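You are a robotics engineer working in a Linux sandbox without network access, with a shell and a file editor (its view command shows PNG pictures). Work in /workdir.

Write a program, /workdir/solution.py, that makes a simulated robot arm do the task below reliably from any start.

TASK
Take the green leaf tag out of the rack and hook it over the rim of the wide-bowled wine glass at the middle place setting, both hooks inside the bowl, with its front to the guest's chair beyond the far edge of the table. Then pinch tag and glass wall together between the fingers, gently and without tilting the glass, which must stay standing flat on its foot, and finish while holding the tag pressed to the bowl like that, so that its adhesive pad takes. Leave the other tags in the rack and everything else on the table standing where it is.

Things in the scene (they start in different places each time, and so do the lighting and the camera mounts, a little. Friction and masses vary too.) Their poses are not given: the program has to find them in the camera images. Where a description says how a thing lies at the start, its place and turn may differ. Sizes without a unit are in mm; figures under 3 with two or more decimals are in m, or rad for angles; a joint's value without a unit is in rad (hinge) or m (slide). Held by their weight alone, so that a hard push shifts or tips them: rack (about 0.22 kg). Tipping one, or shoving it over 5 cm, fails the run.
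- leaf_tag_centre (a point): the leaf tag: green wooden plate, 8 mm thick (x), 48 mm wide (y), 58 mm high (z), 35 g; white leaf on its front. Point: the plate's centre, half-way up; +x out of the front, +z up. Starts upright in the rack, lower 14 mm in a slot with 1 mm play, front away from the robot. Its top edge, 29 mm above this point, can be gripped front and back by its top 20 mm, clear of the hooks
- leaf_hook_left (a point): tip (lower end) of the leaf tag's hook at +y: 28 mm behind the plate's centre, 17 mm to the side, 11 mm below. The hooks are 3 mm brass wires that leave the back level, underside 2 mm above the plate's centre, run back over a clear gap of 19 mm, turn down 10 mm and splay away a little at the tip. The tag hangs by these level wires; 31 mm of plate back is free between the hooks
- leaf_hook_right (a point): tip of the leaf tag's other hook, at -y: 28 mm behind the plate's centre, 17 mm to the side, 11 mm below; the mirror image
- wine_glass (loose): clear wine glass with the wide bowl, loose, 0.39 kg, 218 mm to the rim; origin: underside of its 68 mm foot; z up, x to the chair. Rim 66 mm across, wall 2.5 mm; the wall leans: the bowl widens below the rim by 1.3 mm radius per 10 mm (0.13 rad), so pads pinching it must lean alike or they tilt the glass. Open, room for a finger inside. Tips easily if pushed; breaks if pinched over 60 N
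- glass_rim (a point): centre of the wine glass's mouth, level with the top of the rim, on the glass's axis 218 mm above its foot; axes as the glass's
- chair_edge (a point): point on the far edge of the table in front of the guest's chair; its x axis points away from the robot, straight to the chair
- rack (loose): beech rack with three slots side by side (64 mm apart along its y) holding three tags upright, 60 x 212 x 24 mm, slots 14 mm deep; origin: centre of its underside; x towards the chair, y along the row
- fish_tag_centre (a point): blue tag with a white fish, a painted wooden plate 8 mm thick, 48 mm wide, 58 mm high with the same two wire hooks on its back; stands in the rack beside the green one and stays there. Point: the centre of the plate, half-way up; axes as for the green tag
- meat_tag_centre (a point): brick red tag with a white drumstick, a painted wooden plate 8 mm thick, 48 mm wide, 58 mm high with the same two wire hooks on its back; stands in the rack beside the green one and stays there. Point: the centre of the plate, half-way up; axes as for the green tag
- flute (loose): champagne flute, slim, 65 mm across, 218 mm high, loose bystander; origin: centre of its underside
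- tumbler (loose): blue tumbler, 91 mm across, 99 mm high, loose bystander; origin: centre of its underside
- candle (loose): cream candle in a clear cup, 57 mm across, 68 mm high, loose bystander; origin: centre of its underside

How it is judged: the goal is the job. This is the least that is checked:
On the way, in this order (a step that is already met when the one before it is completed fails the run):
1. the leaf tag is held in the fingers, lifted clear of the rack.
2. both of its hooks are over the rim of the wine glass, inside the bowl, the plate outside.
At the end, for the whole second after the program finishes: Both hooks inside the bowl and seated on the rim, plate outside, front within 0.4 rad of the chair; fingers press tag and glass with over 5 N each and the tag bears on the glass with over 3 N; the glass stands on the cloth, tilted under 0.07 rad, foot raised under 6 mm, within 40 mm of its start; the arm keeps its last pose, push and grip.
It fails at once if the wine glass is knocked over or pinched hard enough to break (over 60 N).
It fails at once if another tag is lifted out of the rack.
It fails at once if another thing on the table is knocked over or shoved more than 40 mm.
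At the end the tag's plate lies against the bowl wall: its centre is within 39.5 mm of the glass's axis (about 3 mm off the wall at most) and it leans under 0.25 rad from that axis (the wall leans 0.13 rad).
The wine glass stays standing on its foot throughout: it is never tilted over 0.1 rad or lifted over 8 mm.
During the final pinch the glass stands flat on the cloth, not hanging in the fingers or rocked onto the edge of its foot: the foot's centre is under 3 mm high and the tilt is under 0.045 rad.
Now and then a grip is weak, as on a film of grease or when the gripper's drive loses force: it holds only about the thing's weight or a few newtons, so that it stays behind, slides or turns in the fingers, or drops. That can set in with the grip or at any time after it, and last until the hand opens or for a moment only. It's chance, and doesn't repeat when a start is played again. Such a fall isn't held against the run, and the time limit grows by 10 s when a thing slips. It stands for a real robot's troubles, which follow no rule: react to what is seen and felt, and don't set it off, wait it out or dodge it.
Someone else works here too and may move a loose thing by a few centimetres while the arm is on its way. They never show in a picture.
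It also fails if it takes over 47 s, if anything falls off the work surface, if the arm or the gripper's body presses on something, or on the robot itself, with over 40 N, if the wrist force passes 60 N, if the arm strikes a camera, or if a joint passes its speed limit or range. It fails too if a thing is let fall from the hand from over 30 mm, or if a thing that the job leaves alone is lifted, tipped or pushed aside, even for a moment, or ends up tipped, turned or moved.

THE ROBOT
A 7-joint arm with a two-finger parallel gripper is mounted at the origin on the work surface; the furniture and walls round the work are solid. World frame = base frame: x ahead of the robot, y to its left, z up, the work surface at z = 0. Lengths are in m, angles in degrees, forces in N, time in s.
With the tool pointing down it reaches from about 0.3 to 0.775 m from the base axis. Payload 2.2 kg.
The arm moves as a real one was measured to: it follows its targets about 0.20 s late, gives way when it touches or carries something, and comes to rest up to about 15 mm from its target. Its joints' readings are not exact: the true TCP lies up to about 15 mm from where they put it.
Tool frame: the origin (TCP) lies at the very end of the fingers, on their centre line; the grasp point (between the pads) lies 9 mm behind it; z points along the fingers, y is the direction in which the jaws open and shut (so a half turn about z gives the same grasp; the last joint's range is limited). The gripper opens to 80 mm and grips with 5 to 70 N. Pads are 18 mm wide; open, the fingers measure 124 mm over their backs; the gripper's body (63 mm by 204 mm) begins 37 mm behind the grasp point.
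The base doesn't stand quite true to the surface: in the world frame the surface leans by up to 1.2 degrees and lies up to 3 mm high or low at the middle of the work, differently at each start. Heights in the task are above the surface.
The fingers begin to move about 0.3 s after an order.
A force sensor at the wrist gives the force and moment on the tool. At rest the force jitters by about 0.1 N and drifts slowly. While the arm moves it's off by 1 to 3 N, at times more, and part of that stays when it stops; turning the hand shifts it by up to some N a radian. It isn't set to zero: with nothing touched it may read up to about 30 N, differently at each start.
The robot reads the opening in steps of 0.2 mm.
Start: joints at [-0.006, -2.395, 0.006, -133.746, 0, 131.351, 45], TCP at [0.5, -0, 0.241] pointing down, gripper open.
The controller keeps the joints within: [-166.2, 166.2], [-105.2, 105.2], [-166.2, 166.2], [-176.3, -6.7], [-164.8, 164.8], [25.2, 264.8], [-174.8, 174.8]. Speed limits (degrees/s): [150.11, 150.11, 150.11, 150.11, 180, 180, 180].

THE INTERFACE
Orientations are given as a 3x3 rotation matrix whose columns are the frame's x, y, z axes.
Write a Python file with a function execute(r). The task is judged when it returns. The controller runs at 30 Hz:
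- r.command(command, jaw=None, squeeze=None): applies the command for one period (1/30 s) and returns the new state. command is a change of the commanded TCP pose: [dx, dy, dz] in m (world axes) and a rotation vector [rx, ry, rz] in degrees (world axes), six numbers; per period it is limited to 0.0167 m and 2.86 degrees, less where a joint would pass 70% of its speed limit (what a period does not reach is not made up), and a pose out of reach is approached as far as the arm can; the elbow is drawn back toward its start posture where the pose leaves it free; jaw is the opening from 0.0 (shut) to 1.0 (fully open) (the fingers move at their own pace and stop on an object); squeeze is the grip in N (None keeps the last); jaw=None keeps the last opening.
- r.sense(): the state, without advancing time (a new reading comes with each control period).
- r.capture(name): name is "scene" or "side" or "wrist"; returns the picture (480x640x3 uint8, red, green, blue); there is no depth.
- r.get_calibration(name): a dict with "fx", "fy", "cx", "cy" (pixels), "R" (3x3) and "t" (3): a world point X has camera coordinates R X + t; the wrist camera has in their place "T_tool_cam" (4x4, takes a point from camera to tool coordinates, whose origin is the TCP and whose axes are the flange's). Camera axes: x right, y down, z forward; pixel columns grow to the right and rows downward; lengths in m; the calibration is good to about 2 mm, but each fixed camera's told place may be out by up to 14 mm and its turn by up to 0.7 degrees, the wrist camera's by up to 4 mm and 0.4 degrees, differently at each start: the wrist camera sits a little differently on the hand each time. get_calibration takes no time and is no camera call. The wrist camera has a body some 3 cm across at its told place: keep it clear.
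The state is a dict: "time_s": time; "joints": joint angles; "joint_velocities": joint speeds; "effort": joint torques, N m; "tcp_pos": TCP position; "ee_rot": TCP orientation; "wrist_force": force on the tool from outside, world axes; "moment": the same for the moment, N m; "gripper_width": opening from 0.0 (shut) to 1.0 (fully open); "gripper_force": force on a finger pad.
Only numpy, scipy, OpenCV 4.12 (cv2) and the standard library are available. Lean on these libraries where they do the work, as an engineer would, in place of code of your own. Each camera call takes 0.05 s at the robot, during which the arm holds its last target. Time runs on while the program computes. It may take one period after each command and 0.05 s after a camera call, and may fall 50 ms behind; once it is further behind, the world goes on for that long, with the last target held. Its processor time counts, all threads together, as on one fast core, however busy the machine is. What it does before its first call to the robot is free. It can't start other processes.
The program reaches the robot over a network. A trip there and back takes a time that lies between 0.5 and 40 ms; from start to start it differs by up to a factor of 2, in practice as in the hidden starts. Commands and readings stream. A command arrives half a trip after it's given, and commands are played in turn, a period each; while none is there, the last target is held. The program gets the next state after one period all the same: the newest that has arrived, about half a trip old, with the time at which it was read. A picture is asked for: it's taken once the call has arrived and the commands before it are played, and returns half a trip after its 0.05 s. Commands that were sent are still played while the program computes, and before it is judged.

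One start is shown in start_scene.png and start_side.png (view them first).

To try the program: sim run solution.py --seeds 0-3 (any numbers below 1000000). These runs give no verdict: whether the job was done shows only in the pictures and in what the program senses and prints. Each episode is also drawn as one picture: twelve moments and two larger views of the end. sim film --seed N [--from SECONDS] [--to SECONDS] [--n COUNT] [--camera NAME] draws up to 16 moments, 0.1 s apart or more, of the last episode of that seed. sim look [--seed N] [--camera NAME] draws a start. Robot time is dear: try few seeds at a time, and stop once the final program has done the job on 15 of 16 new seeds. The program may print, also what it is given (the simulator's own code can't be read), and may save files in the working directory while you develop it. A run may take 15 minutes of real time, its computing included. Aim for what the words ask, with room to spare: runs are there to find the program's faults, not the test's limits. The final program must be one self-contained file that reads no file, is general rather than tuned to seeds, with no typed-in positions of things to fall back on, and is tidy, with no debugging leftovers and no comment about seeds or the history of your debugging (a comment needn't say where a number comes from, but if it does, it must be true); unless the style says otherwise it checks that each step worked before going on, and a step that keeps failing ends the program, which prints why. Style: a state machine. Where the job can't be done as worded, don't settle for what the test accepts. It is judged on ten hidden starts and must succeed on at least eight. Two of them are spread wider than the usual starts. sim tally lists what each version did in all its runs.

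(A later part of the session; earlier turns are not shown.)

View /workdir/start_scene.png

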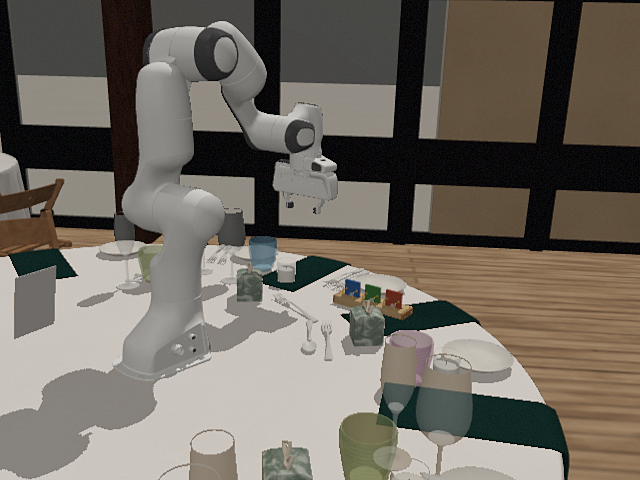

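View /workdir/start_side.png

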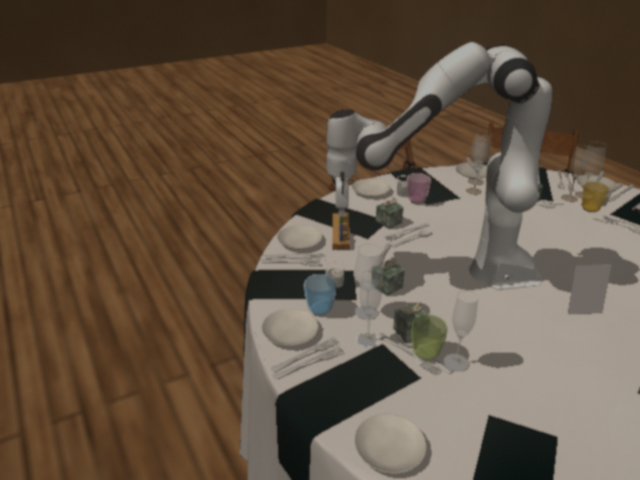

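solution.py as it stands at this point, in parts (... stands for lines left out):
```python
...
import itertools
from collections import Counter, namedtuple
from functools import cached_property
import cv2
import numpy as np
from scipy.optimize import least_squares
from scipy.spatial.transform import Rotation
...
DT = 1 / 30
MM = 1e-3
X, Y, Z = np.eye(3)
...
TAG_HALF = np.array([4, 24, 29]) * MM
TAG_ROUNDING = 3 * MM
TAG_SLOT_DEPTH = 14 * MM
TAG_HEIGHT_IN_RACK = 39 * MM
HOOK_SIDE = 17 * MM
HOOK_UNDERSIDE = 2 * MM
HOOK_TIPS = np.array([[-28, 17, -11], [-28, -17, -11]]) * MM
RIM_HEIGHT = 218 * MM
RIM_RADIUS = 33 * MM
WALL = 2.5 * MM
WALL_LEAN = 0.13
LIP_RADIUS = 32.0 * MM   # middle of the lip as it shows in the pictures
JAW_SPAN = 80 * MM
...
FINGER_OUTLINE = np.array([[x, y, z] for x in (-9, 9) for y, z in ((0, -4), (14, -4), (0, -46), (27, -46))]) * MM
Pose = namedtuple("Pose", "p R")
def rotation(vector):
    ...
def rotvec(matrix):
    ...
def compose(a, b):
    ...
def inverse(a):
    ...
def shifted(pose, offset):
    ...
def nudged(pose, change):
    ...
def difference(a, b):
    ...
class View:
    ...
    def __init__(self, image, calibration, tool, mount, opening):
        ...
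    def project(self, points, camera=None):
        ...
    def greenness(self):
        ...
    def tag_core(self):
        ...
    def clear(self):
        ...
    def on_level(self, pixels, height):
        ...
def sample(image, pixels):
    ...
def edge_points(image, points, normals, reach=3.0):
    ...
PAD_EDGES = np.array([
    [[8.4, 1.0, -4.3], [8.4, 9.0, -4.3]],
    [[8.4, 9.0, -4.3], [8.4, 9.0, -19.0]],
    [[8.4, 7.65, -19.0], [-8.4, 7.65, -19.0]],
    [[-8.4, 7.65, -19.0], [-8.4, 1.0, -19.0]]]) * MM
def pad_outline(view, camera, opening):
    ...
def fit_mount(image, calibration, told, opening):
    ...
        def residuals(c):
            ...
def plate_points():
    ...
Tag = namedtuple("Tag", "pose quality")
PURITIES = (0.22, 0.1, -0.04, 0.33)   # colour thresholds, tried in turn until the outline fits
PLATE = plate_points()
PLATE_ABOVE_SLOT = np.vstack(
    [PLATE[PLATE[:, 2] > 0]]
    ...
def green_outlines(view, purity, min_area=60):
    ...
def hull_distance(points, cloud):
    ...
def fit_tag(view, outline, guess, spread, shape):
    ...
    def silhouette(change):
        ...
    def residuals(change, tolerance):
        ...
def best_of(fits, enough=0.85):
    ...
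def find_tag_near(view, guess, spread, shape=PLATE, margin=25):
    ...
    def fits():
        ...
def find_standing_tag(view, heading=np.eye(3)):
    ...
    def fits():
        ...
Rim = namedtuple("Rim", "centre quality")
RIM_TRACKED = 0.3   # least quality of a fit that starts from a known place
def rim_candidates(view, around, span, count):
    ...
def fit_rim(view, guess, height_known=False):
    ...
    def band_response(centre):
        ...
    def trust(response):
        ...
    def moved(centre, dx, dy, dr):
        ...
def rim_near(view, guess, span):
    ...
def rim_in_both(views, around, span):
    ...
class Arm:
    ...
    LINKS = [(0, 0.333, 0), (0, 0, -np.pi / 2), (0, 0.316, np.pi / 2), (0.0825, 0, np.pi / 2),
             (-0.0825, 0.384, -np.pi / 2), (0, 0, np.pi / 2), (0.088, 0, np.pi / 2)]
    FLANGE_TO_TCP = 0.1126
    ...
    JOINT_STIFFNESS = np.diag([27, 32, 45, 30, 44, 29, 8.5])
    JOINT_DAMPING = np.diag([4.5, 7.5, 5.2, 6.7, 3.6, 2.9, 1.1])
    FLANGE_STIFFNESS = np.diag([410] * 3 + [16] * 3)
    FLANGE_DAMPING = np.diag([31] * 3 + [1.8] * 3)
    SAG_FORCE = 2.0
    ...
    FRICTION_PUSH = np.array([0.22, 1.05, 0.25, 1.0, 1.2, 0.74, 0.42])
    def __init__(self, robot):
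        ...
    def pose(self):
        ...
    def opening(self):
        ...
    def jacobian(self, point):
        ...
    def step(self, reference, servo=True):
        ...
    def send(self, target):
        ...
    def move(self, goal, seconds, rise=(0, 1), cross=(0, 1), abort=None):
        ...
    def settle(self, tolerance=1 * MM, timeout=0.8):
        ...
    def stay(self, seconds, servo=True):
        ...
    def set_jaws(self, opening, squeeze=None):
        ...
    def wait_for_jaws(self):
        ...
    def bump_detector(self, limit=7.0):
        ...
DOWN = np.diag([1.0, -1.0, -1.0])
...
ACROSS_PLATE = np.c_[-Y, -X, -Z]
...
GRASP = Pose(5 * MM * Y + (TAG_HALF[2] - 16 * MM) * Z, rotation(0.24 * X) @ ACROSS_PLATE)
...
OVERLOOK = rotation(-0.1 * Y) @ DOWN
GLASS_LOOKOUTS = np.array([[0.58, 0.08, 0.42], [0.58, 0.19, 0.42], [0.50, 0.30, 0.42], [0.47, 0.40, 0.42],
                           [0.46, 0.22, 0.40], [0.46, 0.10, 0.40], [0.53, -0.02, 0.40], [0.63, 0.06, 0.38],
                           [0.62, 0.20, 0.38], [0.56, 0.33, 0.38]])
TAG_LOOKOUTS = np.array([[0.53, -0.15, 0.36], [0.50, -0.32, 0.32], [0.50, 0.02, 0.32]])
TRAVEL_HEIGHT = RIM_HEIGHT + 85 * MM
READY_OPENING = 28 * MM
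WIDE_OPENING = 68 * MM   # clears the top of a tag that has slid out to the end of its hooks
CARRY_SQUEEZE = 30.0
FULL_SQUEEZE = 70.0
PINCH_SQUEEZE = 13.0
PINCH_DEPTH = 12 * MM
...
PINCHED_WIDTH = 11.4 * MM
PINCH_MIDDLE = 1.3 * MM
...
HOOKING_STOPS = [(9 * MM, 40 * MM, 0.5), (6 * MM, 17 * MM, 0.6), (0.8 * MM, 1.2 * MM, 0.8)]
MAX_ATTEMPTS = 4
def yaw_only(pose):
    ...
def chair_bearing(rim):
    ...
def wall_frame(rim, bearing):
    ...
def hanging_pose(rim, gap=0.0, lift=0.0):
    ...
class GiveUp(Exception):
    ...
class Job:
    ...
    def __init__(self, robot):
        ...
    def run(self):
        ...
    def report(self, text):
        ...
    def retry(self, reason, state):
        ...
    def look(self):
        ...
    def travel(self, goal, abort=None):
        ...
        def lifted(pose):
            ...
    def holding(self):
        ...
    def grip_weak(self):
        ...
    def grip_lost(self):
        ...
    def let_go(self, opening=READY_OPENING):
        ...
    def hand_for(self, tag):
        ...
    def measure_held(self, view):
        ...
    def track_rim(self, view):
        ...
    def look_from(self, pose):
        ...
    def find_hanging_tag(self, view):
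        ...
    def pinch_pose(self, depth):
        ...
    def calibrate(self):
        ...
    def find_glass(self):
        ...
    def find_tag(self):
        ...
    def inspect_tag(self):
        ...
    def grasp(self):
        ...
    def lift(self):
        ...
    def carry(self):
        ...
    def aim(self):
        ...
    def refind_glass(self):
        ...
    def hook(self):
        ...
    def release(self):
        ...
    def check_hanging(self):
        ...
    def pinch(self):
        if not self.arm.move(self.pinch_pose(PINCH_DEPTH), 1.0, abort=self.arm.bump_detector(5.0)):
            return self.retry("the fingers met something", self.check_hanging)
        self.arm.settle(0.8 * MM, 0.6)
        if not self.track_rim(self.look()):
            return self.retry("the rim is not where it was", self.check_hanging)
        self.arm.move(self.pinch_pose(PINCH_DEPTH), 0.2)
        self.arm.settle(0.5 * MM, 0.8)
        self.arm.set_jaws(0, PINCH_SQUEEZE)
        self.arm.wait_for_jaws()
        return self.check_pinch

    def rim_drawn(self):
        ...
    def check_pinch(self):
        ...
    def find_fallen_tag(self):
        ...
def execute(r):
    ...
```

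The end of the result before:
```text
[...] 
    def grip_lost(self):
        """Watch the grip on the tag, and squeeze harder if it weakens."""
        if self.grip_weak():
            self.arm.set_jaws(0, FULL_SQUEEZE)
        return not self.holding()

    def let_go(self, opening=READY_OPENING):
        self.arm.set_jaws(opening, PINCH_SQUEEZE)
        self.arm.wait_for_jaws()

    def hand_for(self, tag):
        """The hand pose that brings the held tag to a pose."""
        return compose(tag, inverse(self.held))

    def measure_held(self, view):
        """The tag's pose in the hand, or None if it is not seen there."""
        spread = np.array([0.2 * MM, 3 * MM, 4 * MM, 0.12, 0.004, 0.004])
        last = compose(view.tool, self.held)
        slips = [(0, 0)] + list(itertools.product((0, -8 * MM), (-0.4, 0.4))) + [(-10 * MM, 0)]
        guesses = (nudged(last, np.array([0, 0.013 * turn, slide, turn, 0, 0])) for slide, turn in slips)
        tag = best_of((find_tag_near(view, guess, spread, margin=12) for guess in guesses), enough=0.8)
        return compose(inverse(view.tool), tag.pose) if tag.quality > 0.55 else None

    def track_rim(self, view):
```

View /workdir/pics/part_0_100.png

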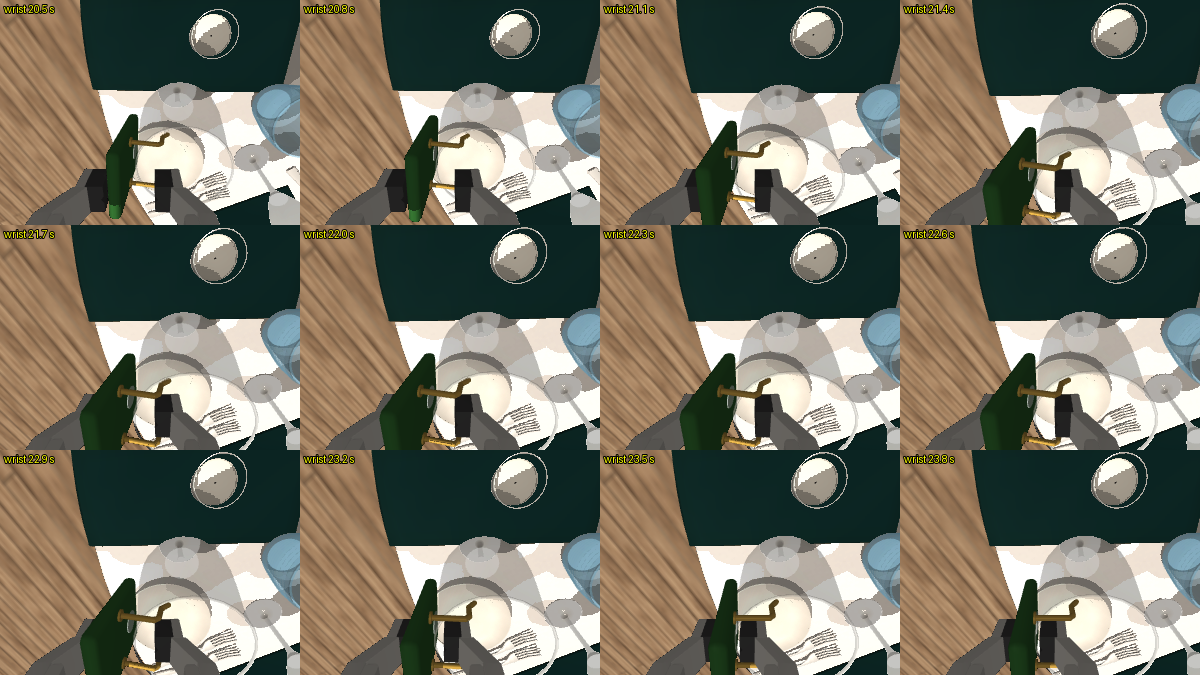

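```bash
cd /workdir && python3 -c "
import cv2,numpy as np,glob
rows=[]
for f in sorted(glob.glob('pics/part_?_10?.png')):
    im=cv2.imread(f); 
    fr=[im[r*225:(r+1)*225,c*300:(c+1)*300] for r in range(3) for c in range(4)]
    rows.append(np.hstack([x[:, 40:290] for x in fr[6:]]))
cv2.imwrite('a.png',np.vstack(rows[:4]));cv2.imwrite('b.png',np.vstack(rows[4:]))
"; sim --help; sim run --help; sim film --help
```

View /workdir/a.png

View /workdir/b.png

```text
usage: sim [-h] {run,look,film,tally} ...

positional arguments:
  {run,look,film,tally}

options:
  -h, --help            show this help message and exit
usage: sim run [-h] [--seeds SEEDS] [--film] program

positional arguments:
  program

options:
  -h, --help     show this help message and exit
  --seeds SEEDS
  --film
usage: sim film [-h] [--seed SEED] [--from START] [--to STOP] [--n N]
                [--camera CAMERA]

options:
  -h, --help       show this help message and exit
  --seed SEED
  --from START
  --to STOP
  --n N
  --camera CAMERA
```

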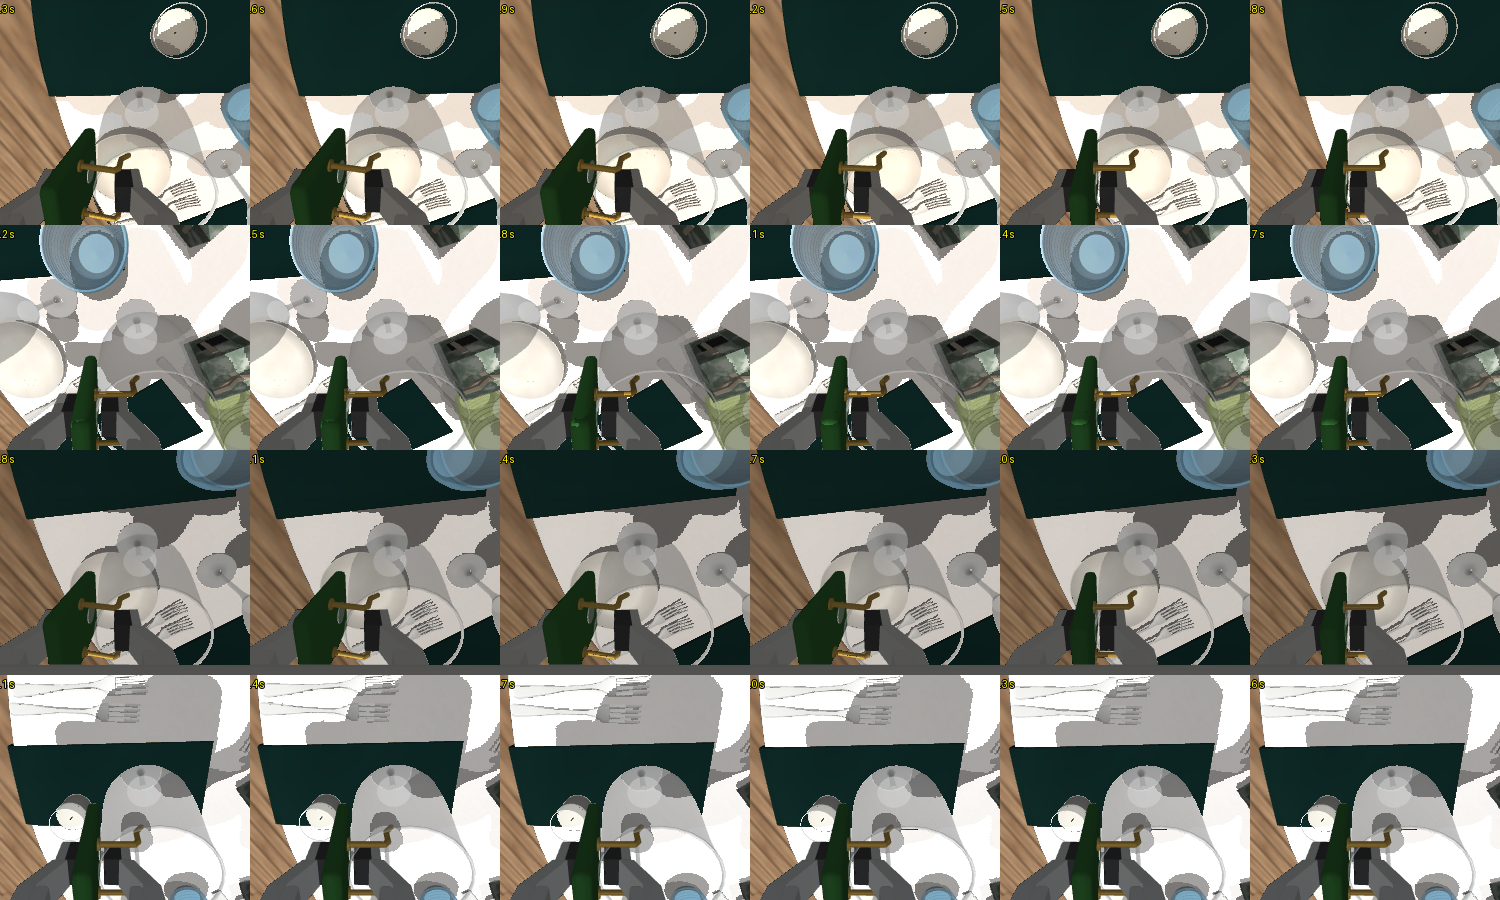

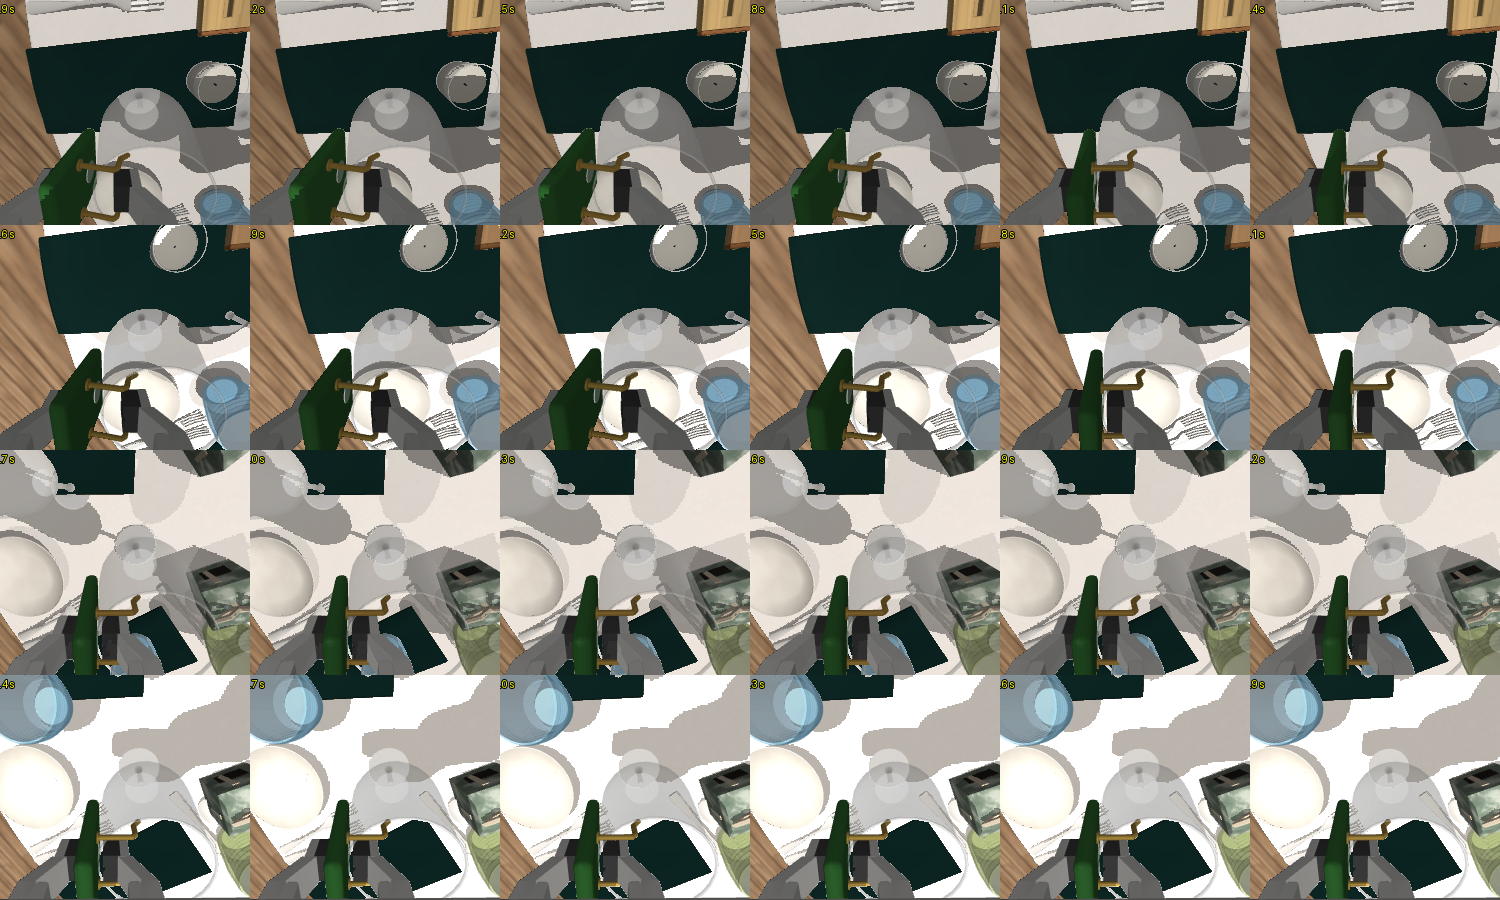

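```bash
cd /workdir && python3 - <<'E'
s=open('solution.py').read()
a="""        self.arm.set_jaws(0, PINCH_SQUEEZE)
        self.arm.wait_for_jaws()
        return self.check_pinch"""
assert a in s
open('dev/nopinch.py','w').write(s.replace(a,'        raise GiveUp("experiment: stop before the pinch")'))
E
sim run dev/nopinch.py --seeds 101,103,106,107; sim tally | tail -2
```

```text
seed 101: ran (25.65 s, 0.72 s of it while the program computed)
  peaks (forces smoothed over 0.04 s; joint_speed as a share of its limit): {'wrist_N': 2.85, 'joint_speed': 0.3}
  printed:
     24.3 s  giving up in pinch: experiment: stop before the pinch
seed 103: ran (24.79 s, 0.94 s of it while the program computed)
  peaks (forces smoothed over 0.04 s; joint_speed as a share of its limit): {'wrist_N': 1.92, 'joint_speed': 0.27}
  printed:
     23.5 s  giving up in pinch: experiment: stop before the pinch
seed 106: ran (29.02 s, 3.03 s of it while the program computed)
  peaks (forces smoothed over 0.04 s; joint_speed as a share of its limit): {'wrist_N': 1.95, 'joint_speed': 0.27}
  printed:
     27.7 s  giving up in pinch: experiment: stop before the pinch
seed 107: ran (29.73 s, 2.47 s of it while the program computed)
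  peaks (forces smoothed over 0.04 s; joint_speed as a share of its limit): {'wrist_N': 1.97, 'joint_speed': 0.27}
  printed:
     28.4 s  giving up in pinch: experiment: stop before the pinch
seed 101 drawn, picture: /workdir/pics/film_42_101.png
seed 103 drawn, picture: /workdir/pics/film_42_103.png
seed 106 drawn, picture: /workdir/pics/film_42_106.png
seed 107 drawn, picture: /workdir/pics/film_42_107.png
4 run
version 12, solution.py as it stands: 8 runs, on seeds 100-107; peak wrist force 2 N, highest fall 0 mm, largest shift of a thing to be left alone 6 mm
version 13, dev/nopinch.py: 4 runs, on seeds 101,103,106-107; peak wrist force 3 N, highest fall 0 mm, largest shift of a thing to be left alone 1 mm
```

```bash
cd /workdir && sim run solution.py --seeds 108-115; sim tally | tail -2
```

```text
seed 108: ran (28.45 s, 0.7 s of it while the program computed)
  peaks (forces smoothed over 0.04 s; joint_speed as a share of its limit): {'wrist_N': 1.94, 'joint_speed': 0.33}
  printed:
     27.1 s  the pinch is 11.3 mm wide at 12.4 N, the rim 0.7 mm from where it stood
     27.1 s  done: holding the tag pressed to the bowl
seed 109: ran (27.3 s, 1.03 s of it while the program computed)
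  peaks (forces smoothed over 0.04 s; joint_speed as a share of its limit): {'wrist_N': 3.8, 'joint_speed': 0.27}
  printed:
     26.0 s  the pinch is 11.3 mm wide at 12.3 N, the rim 0.4 mm from where it stood
     26.0 s  done: holding the tag pressed to the bowl
seed 110: ran (30.02 s, 1.14 s of it while the program computed)
  peaks (forces smoothed over 0.04 s; joint_speed as a share of its limit): {'wrist_N': 2.28, 'joint_speed': 0.27}
  printed:
     28.7 s  the pinch is 11.3 mm wide at 12.5 N, the rim 0.7 mm from where it stood
     28.7 s  done: holding the tag pressed to the bowl
seed 111: ran (28.28 s, 0.78 s of it while the program computed)
  peaks (forces smoothed over 0.04 s; joint_speed as a share of its limit): {'wrist_N': 1.97, 'joint_speed': 0.27}
  printed:
     27.0 s  the pinch is 11.3 mm wide at 12.9 N, the rim 0.4 mm from where it stood
     27.0 s  done: holding the tag pressed to the bowl
seed 112: ran (26.36 s, 0.68 s of it while the program computed)
  peaks (forces smoothed over 0.04 s; joint_speed as a share of its limit): {'wrist_N': 2.05, 'joint_speed': 0.29}
  printed:
     25.0 s  the pinch is 11.3 mm wide at 12.5 N, the rim 0.3 mm from where it stood
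     25.0 s  done: holding the tag pressed to the bowl
seed 113: ran (25.45 s, 0.73 s of it while the program computed)
  peaks (forces smoothed over 0.04 s; joint_speed as a share of its limit): {'wrist_N': 1.91, 'joint_speed': 0.27}
  printed:
     24.1 s  the pinch is 11.5 mm wide at 12.3 N, the rim 0.5 mm from where it stood
     24.1 s  done: holding the tag pressed to the bowl
seed 114: ran (29.48 s, 0.53 s of it while the program computed)
  peaks (forces smoothed over 0.04 s; joint_speed as a share of its limit): {'wrist_N': 1.92, 'joint_speed': 0.31}
  printed:
     28.1 s  the pinch is 11.3 mm wide at 12.8 N, the rim 0.6 mm from where it stood
     28.1 s  done: holding the tag pressed to the bowl
seed 115: ran (32.59 s, 1.07 s of it while the program computed)
  peaks (forces smoothed over 0.04 s; joint_speed as a share of its limit): {'wrist_N': 1.96, 'joint_speed': 0.31}
  printed:
     31.3 s  the pinch is 11.1 mm wide at 12.1 N, the rim 0.2 mm from where it stood
     31.3 s  done: holding the tag pressed to the bowl
seed 108 drawn, picture: /workdir/pics/film_50_108.png
seed 109 drawn, picture: /workdir/pics/film_50_109.png
seed 110 drawn, picture: /workdir/pics/film_50_110.png
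seed 111 drawn, picture: /workdir/pics/film_50_111.png
seed 112 drawn, picture: /workdir/pics/film_50_112.png
seed 113 drawn, picture: /workdir/pics/film_50_113.png
seed 114 drawn, picture: /workdir/pics/film_50_114.png
seed 115 drawn, picture: /workdir/pics/film_50_115.png
8 run
version 12, solution.py as it stands: 16 runs, on seeds 100-115; peak wrist force 4 N, highest fall 0 mm, largest shift of a thing to be left alone 6 mm
version 13, dev/nopinch.py: 4 runs, on seeds 101,103,106-107; peak wrist force 3 N, highest fall 0 mm, largest shift of a thing to be left alone 1 mm
```

```bash
cd /workdir && ls pics/film_*_1[01]?.png; python3 -c "
import cv2;print(cv2.imread('pics/film_50_109.png').shape)"
```

View /workdir/pics/film_50_109.png

```text
pics/film_38_100.png
pics/film_38_101.png
pics/film_38_102.png
pics/film_38_103.png
pics/film_38_104.png
pics/film_38_105.png
pics/film_38_106.png
pics/film_38_107.png
pics/film_42_101.png
pics/film_42_103.png
pics/film_42_106.png
pics/film_42_107.png
pics/film_50_108.png
pics/film_50_109.png
pics/film_50_110.png
pics/film_50_111.png
pics/film_50_112.png
pics/film_50_113.png
pics/film_50_114.png
pics/film_50_115.png
(1125, 1200, 3)
```

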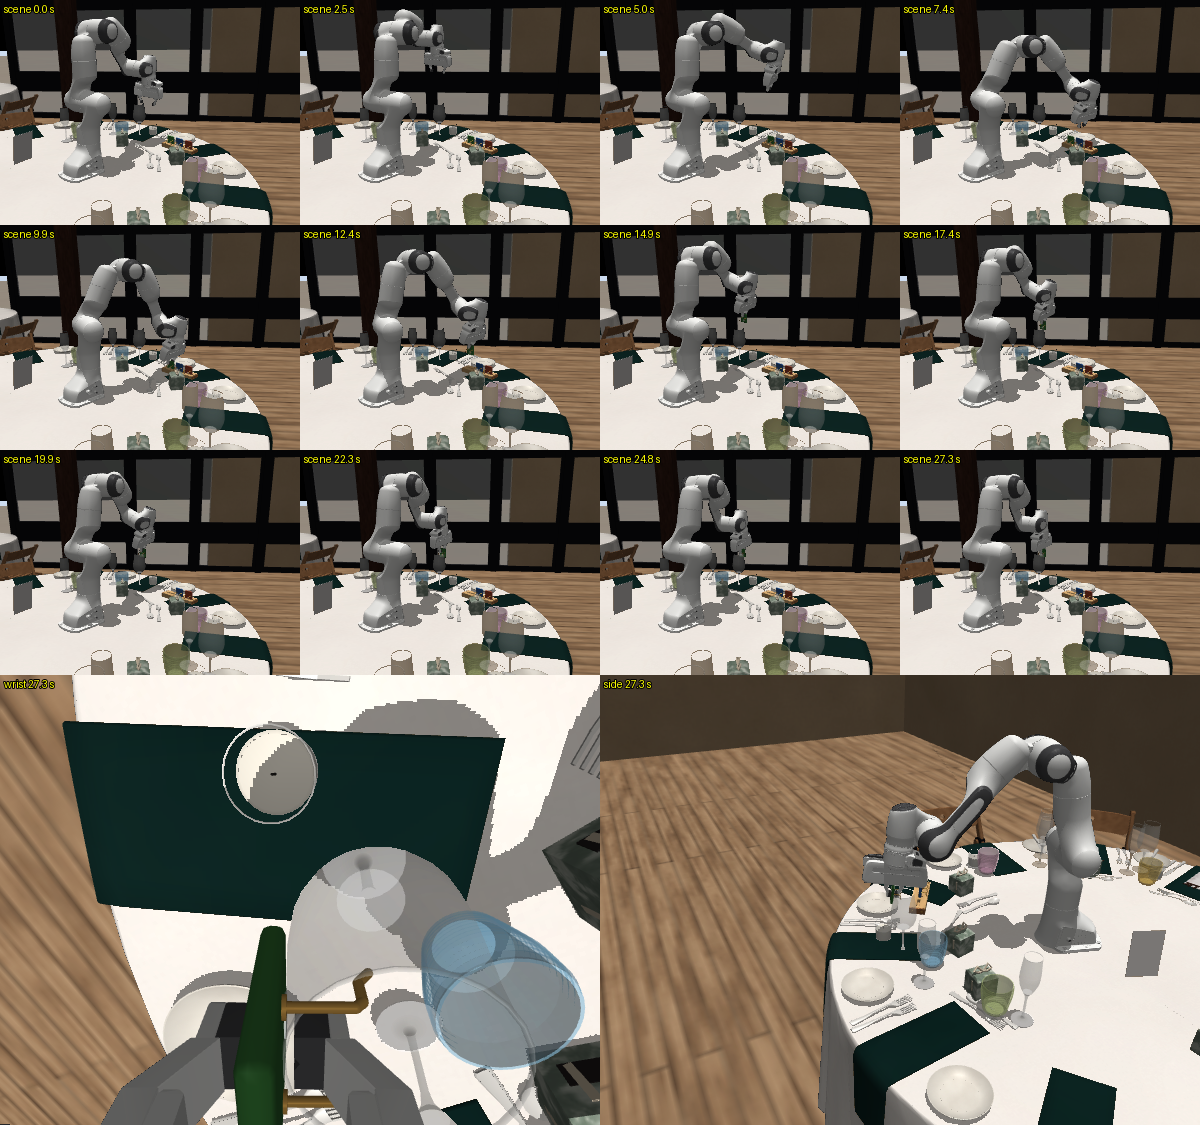

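```bash
cd /workdir && python3 -c "
import cv2,numpy as np
for name,run,seeds in (('a.png',38,range(100,108)),('b.png',50,range(108,116))):
    t=[]
    for s in seeds:
        im=cv2.imread(f'pics/film_{run}_{s}.png')[675:]
        w=im[150:,150:500].copy(); sd=im[60:360,730:1130].copy()
        cv2.putText(w,str(s),(5,20),0,.7,(0,0,255),2)
        t.append(np.hstack([w,sd]))
    cv2.imwrite(name,np.vstack([np.hstack(t[i:i+2]) for i in range(0,8,2)]))
"; sim run solution.py --seeds 9
```

View /workdir/a.png

View /workdir/b.png

```text
seed 9: ran (29.87 s, 0.76 s of it while the program computed)
  peaks (forces smoothed over 0.04 s; joint_speed as a share of its limit): {'wrist_N': 1.93, 'joint_speed': 0.29}
  printed:
     28.5 s  the pinch is 11.3 mm wide at 11.9 N, the rim 0.7 mm from where it stood
     28.5 s  done: holding the tag pressed to the bowl
seed 9 drawn, picture: /workdir/pics/film_51_9.png
1 run
```

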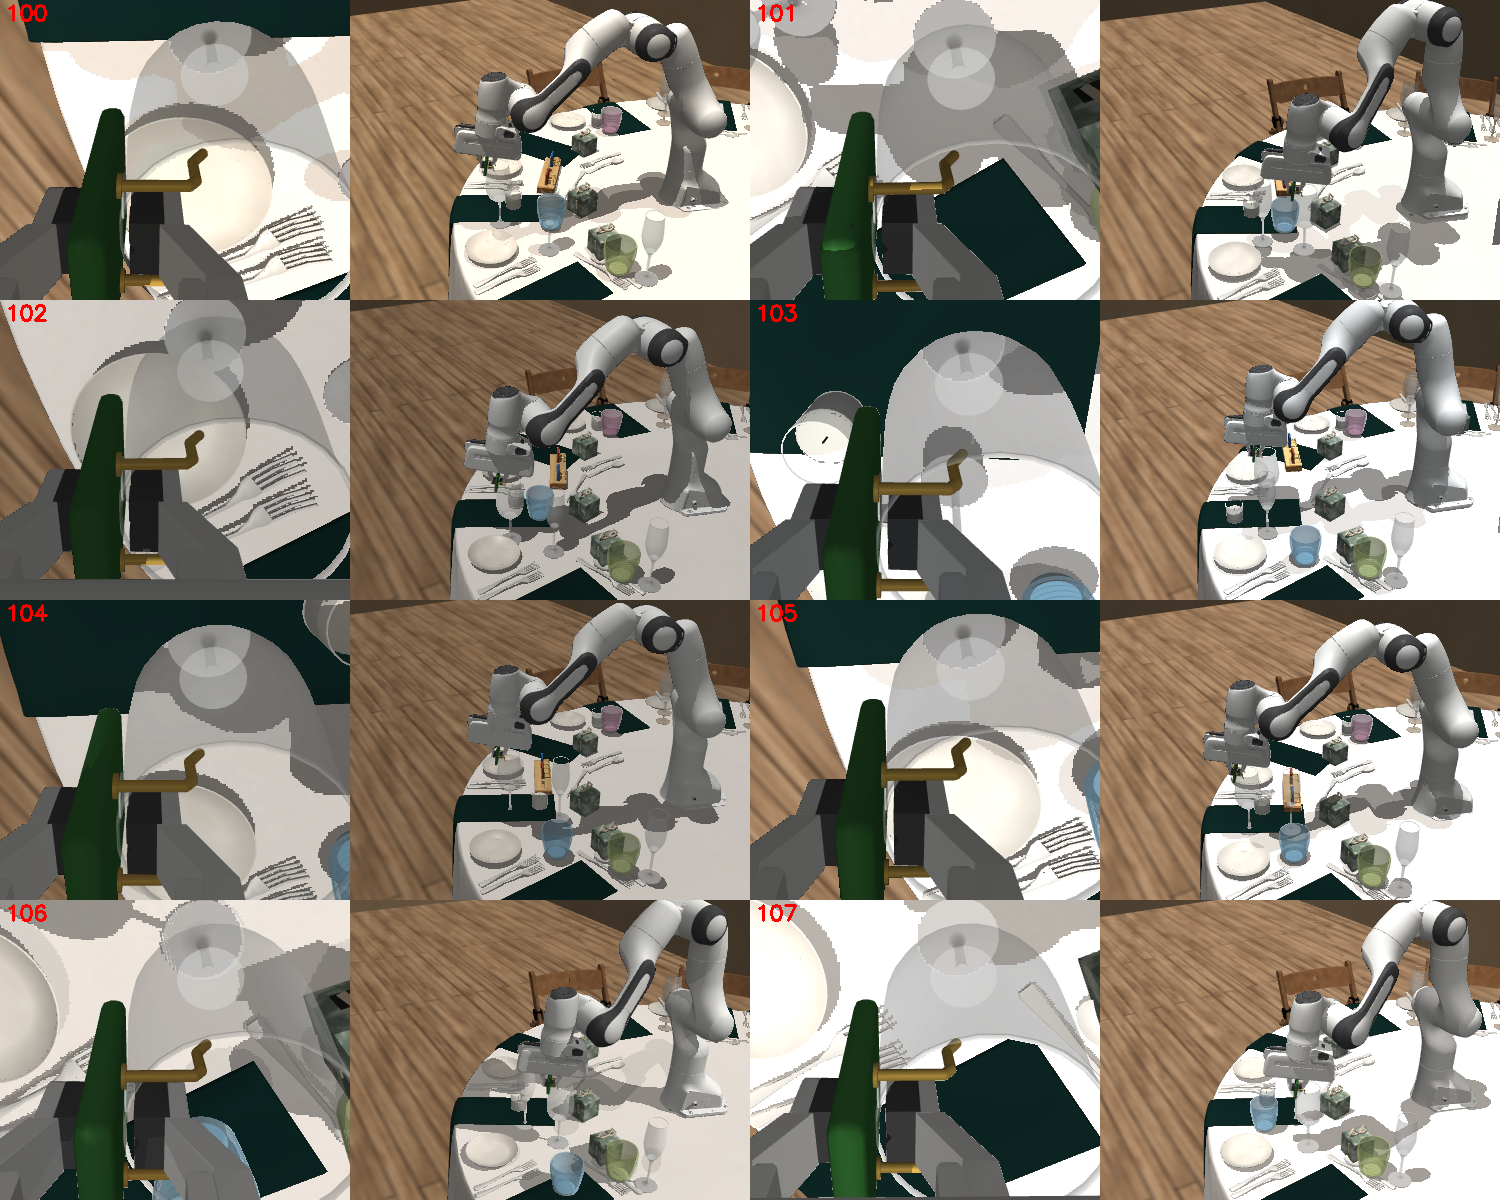

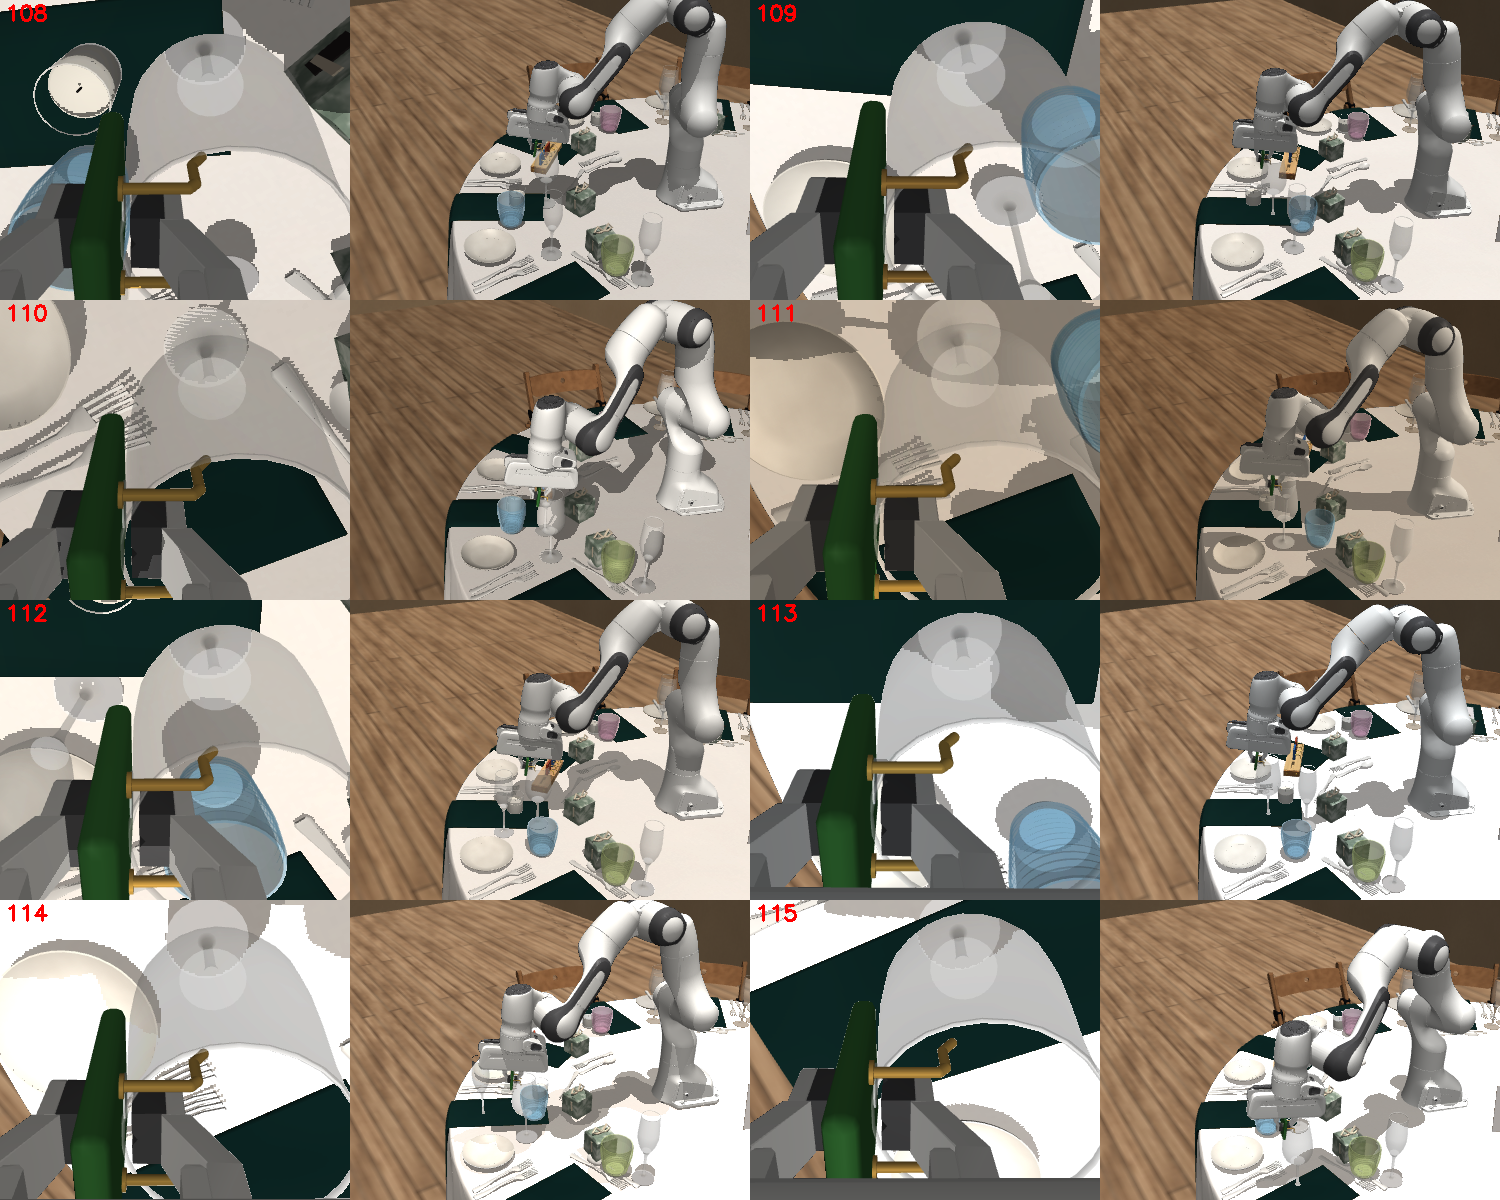

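```bash
cd /workdir && sim tally | tail -2; grep -nE "seed|open\(|debug|TODO" solution.py; python3 -m py_compile solution.py && echo ok
```

```text
version 12, solution.py as it stands: 17 runs, on seeds 9,100-115; peak wrist force 4 N, highest fall 0 mm, largest shift of a thing to be left alone 6 mm
version 13, dev/nopinch.py: 4 runs, on seeds 101,103,106-107; peak wrist force 3 N, highest fall 0 mm, largest shift of a thing to be left alone 1 mm
ok
```

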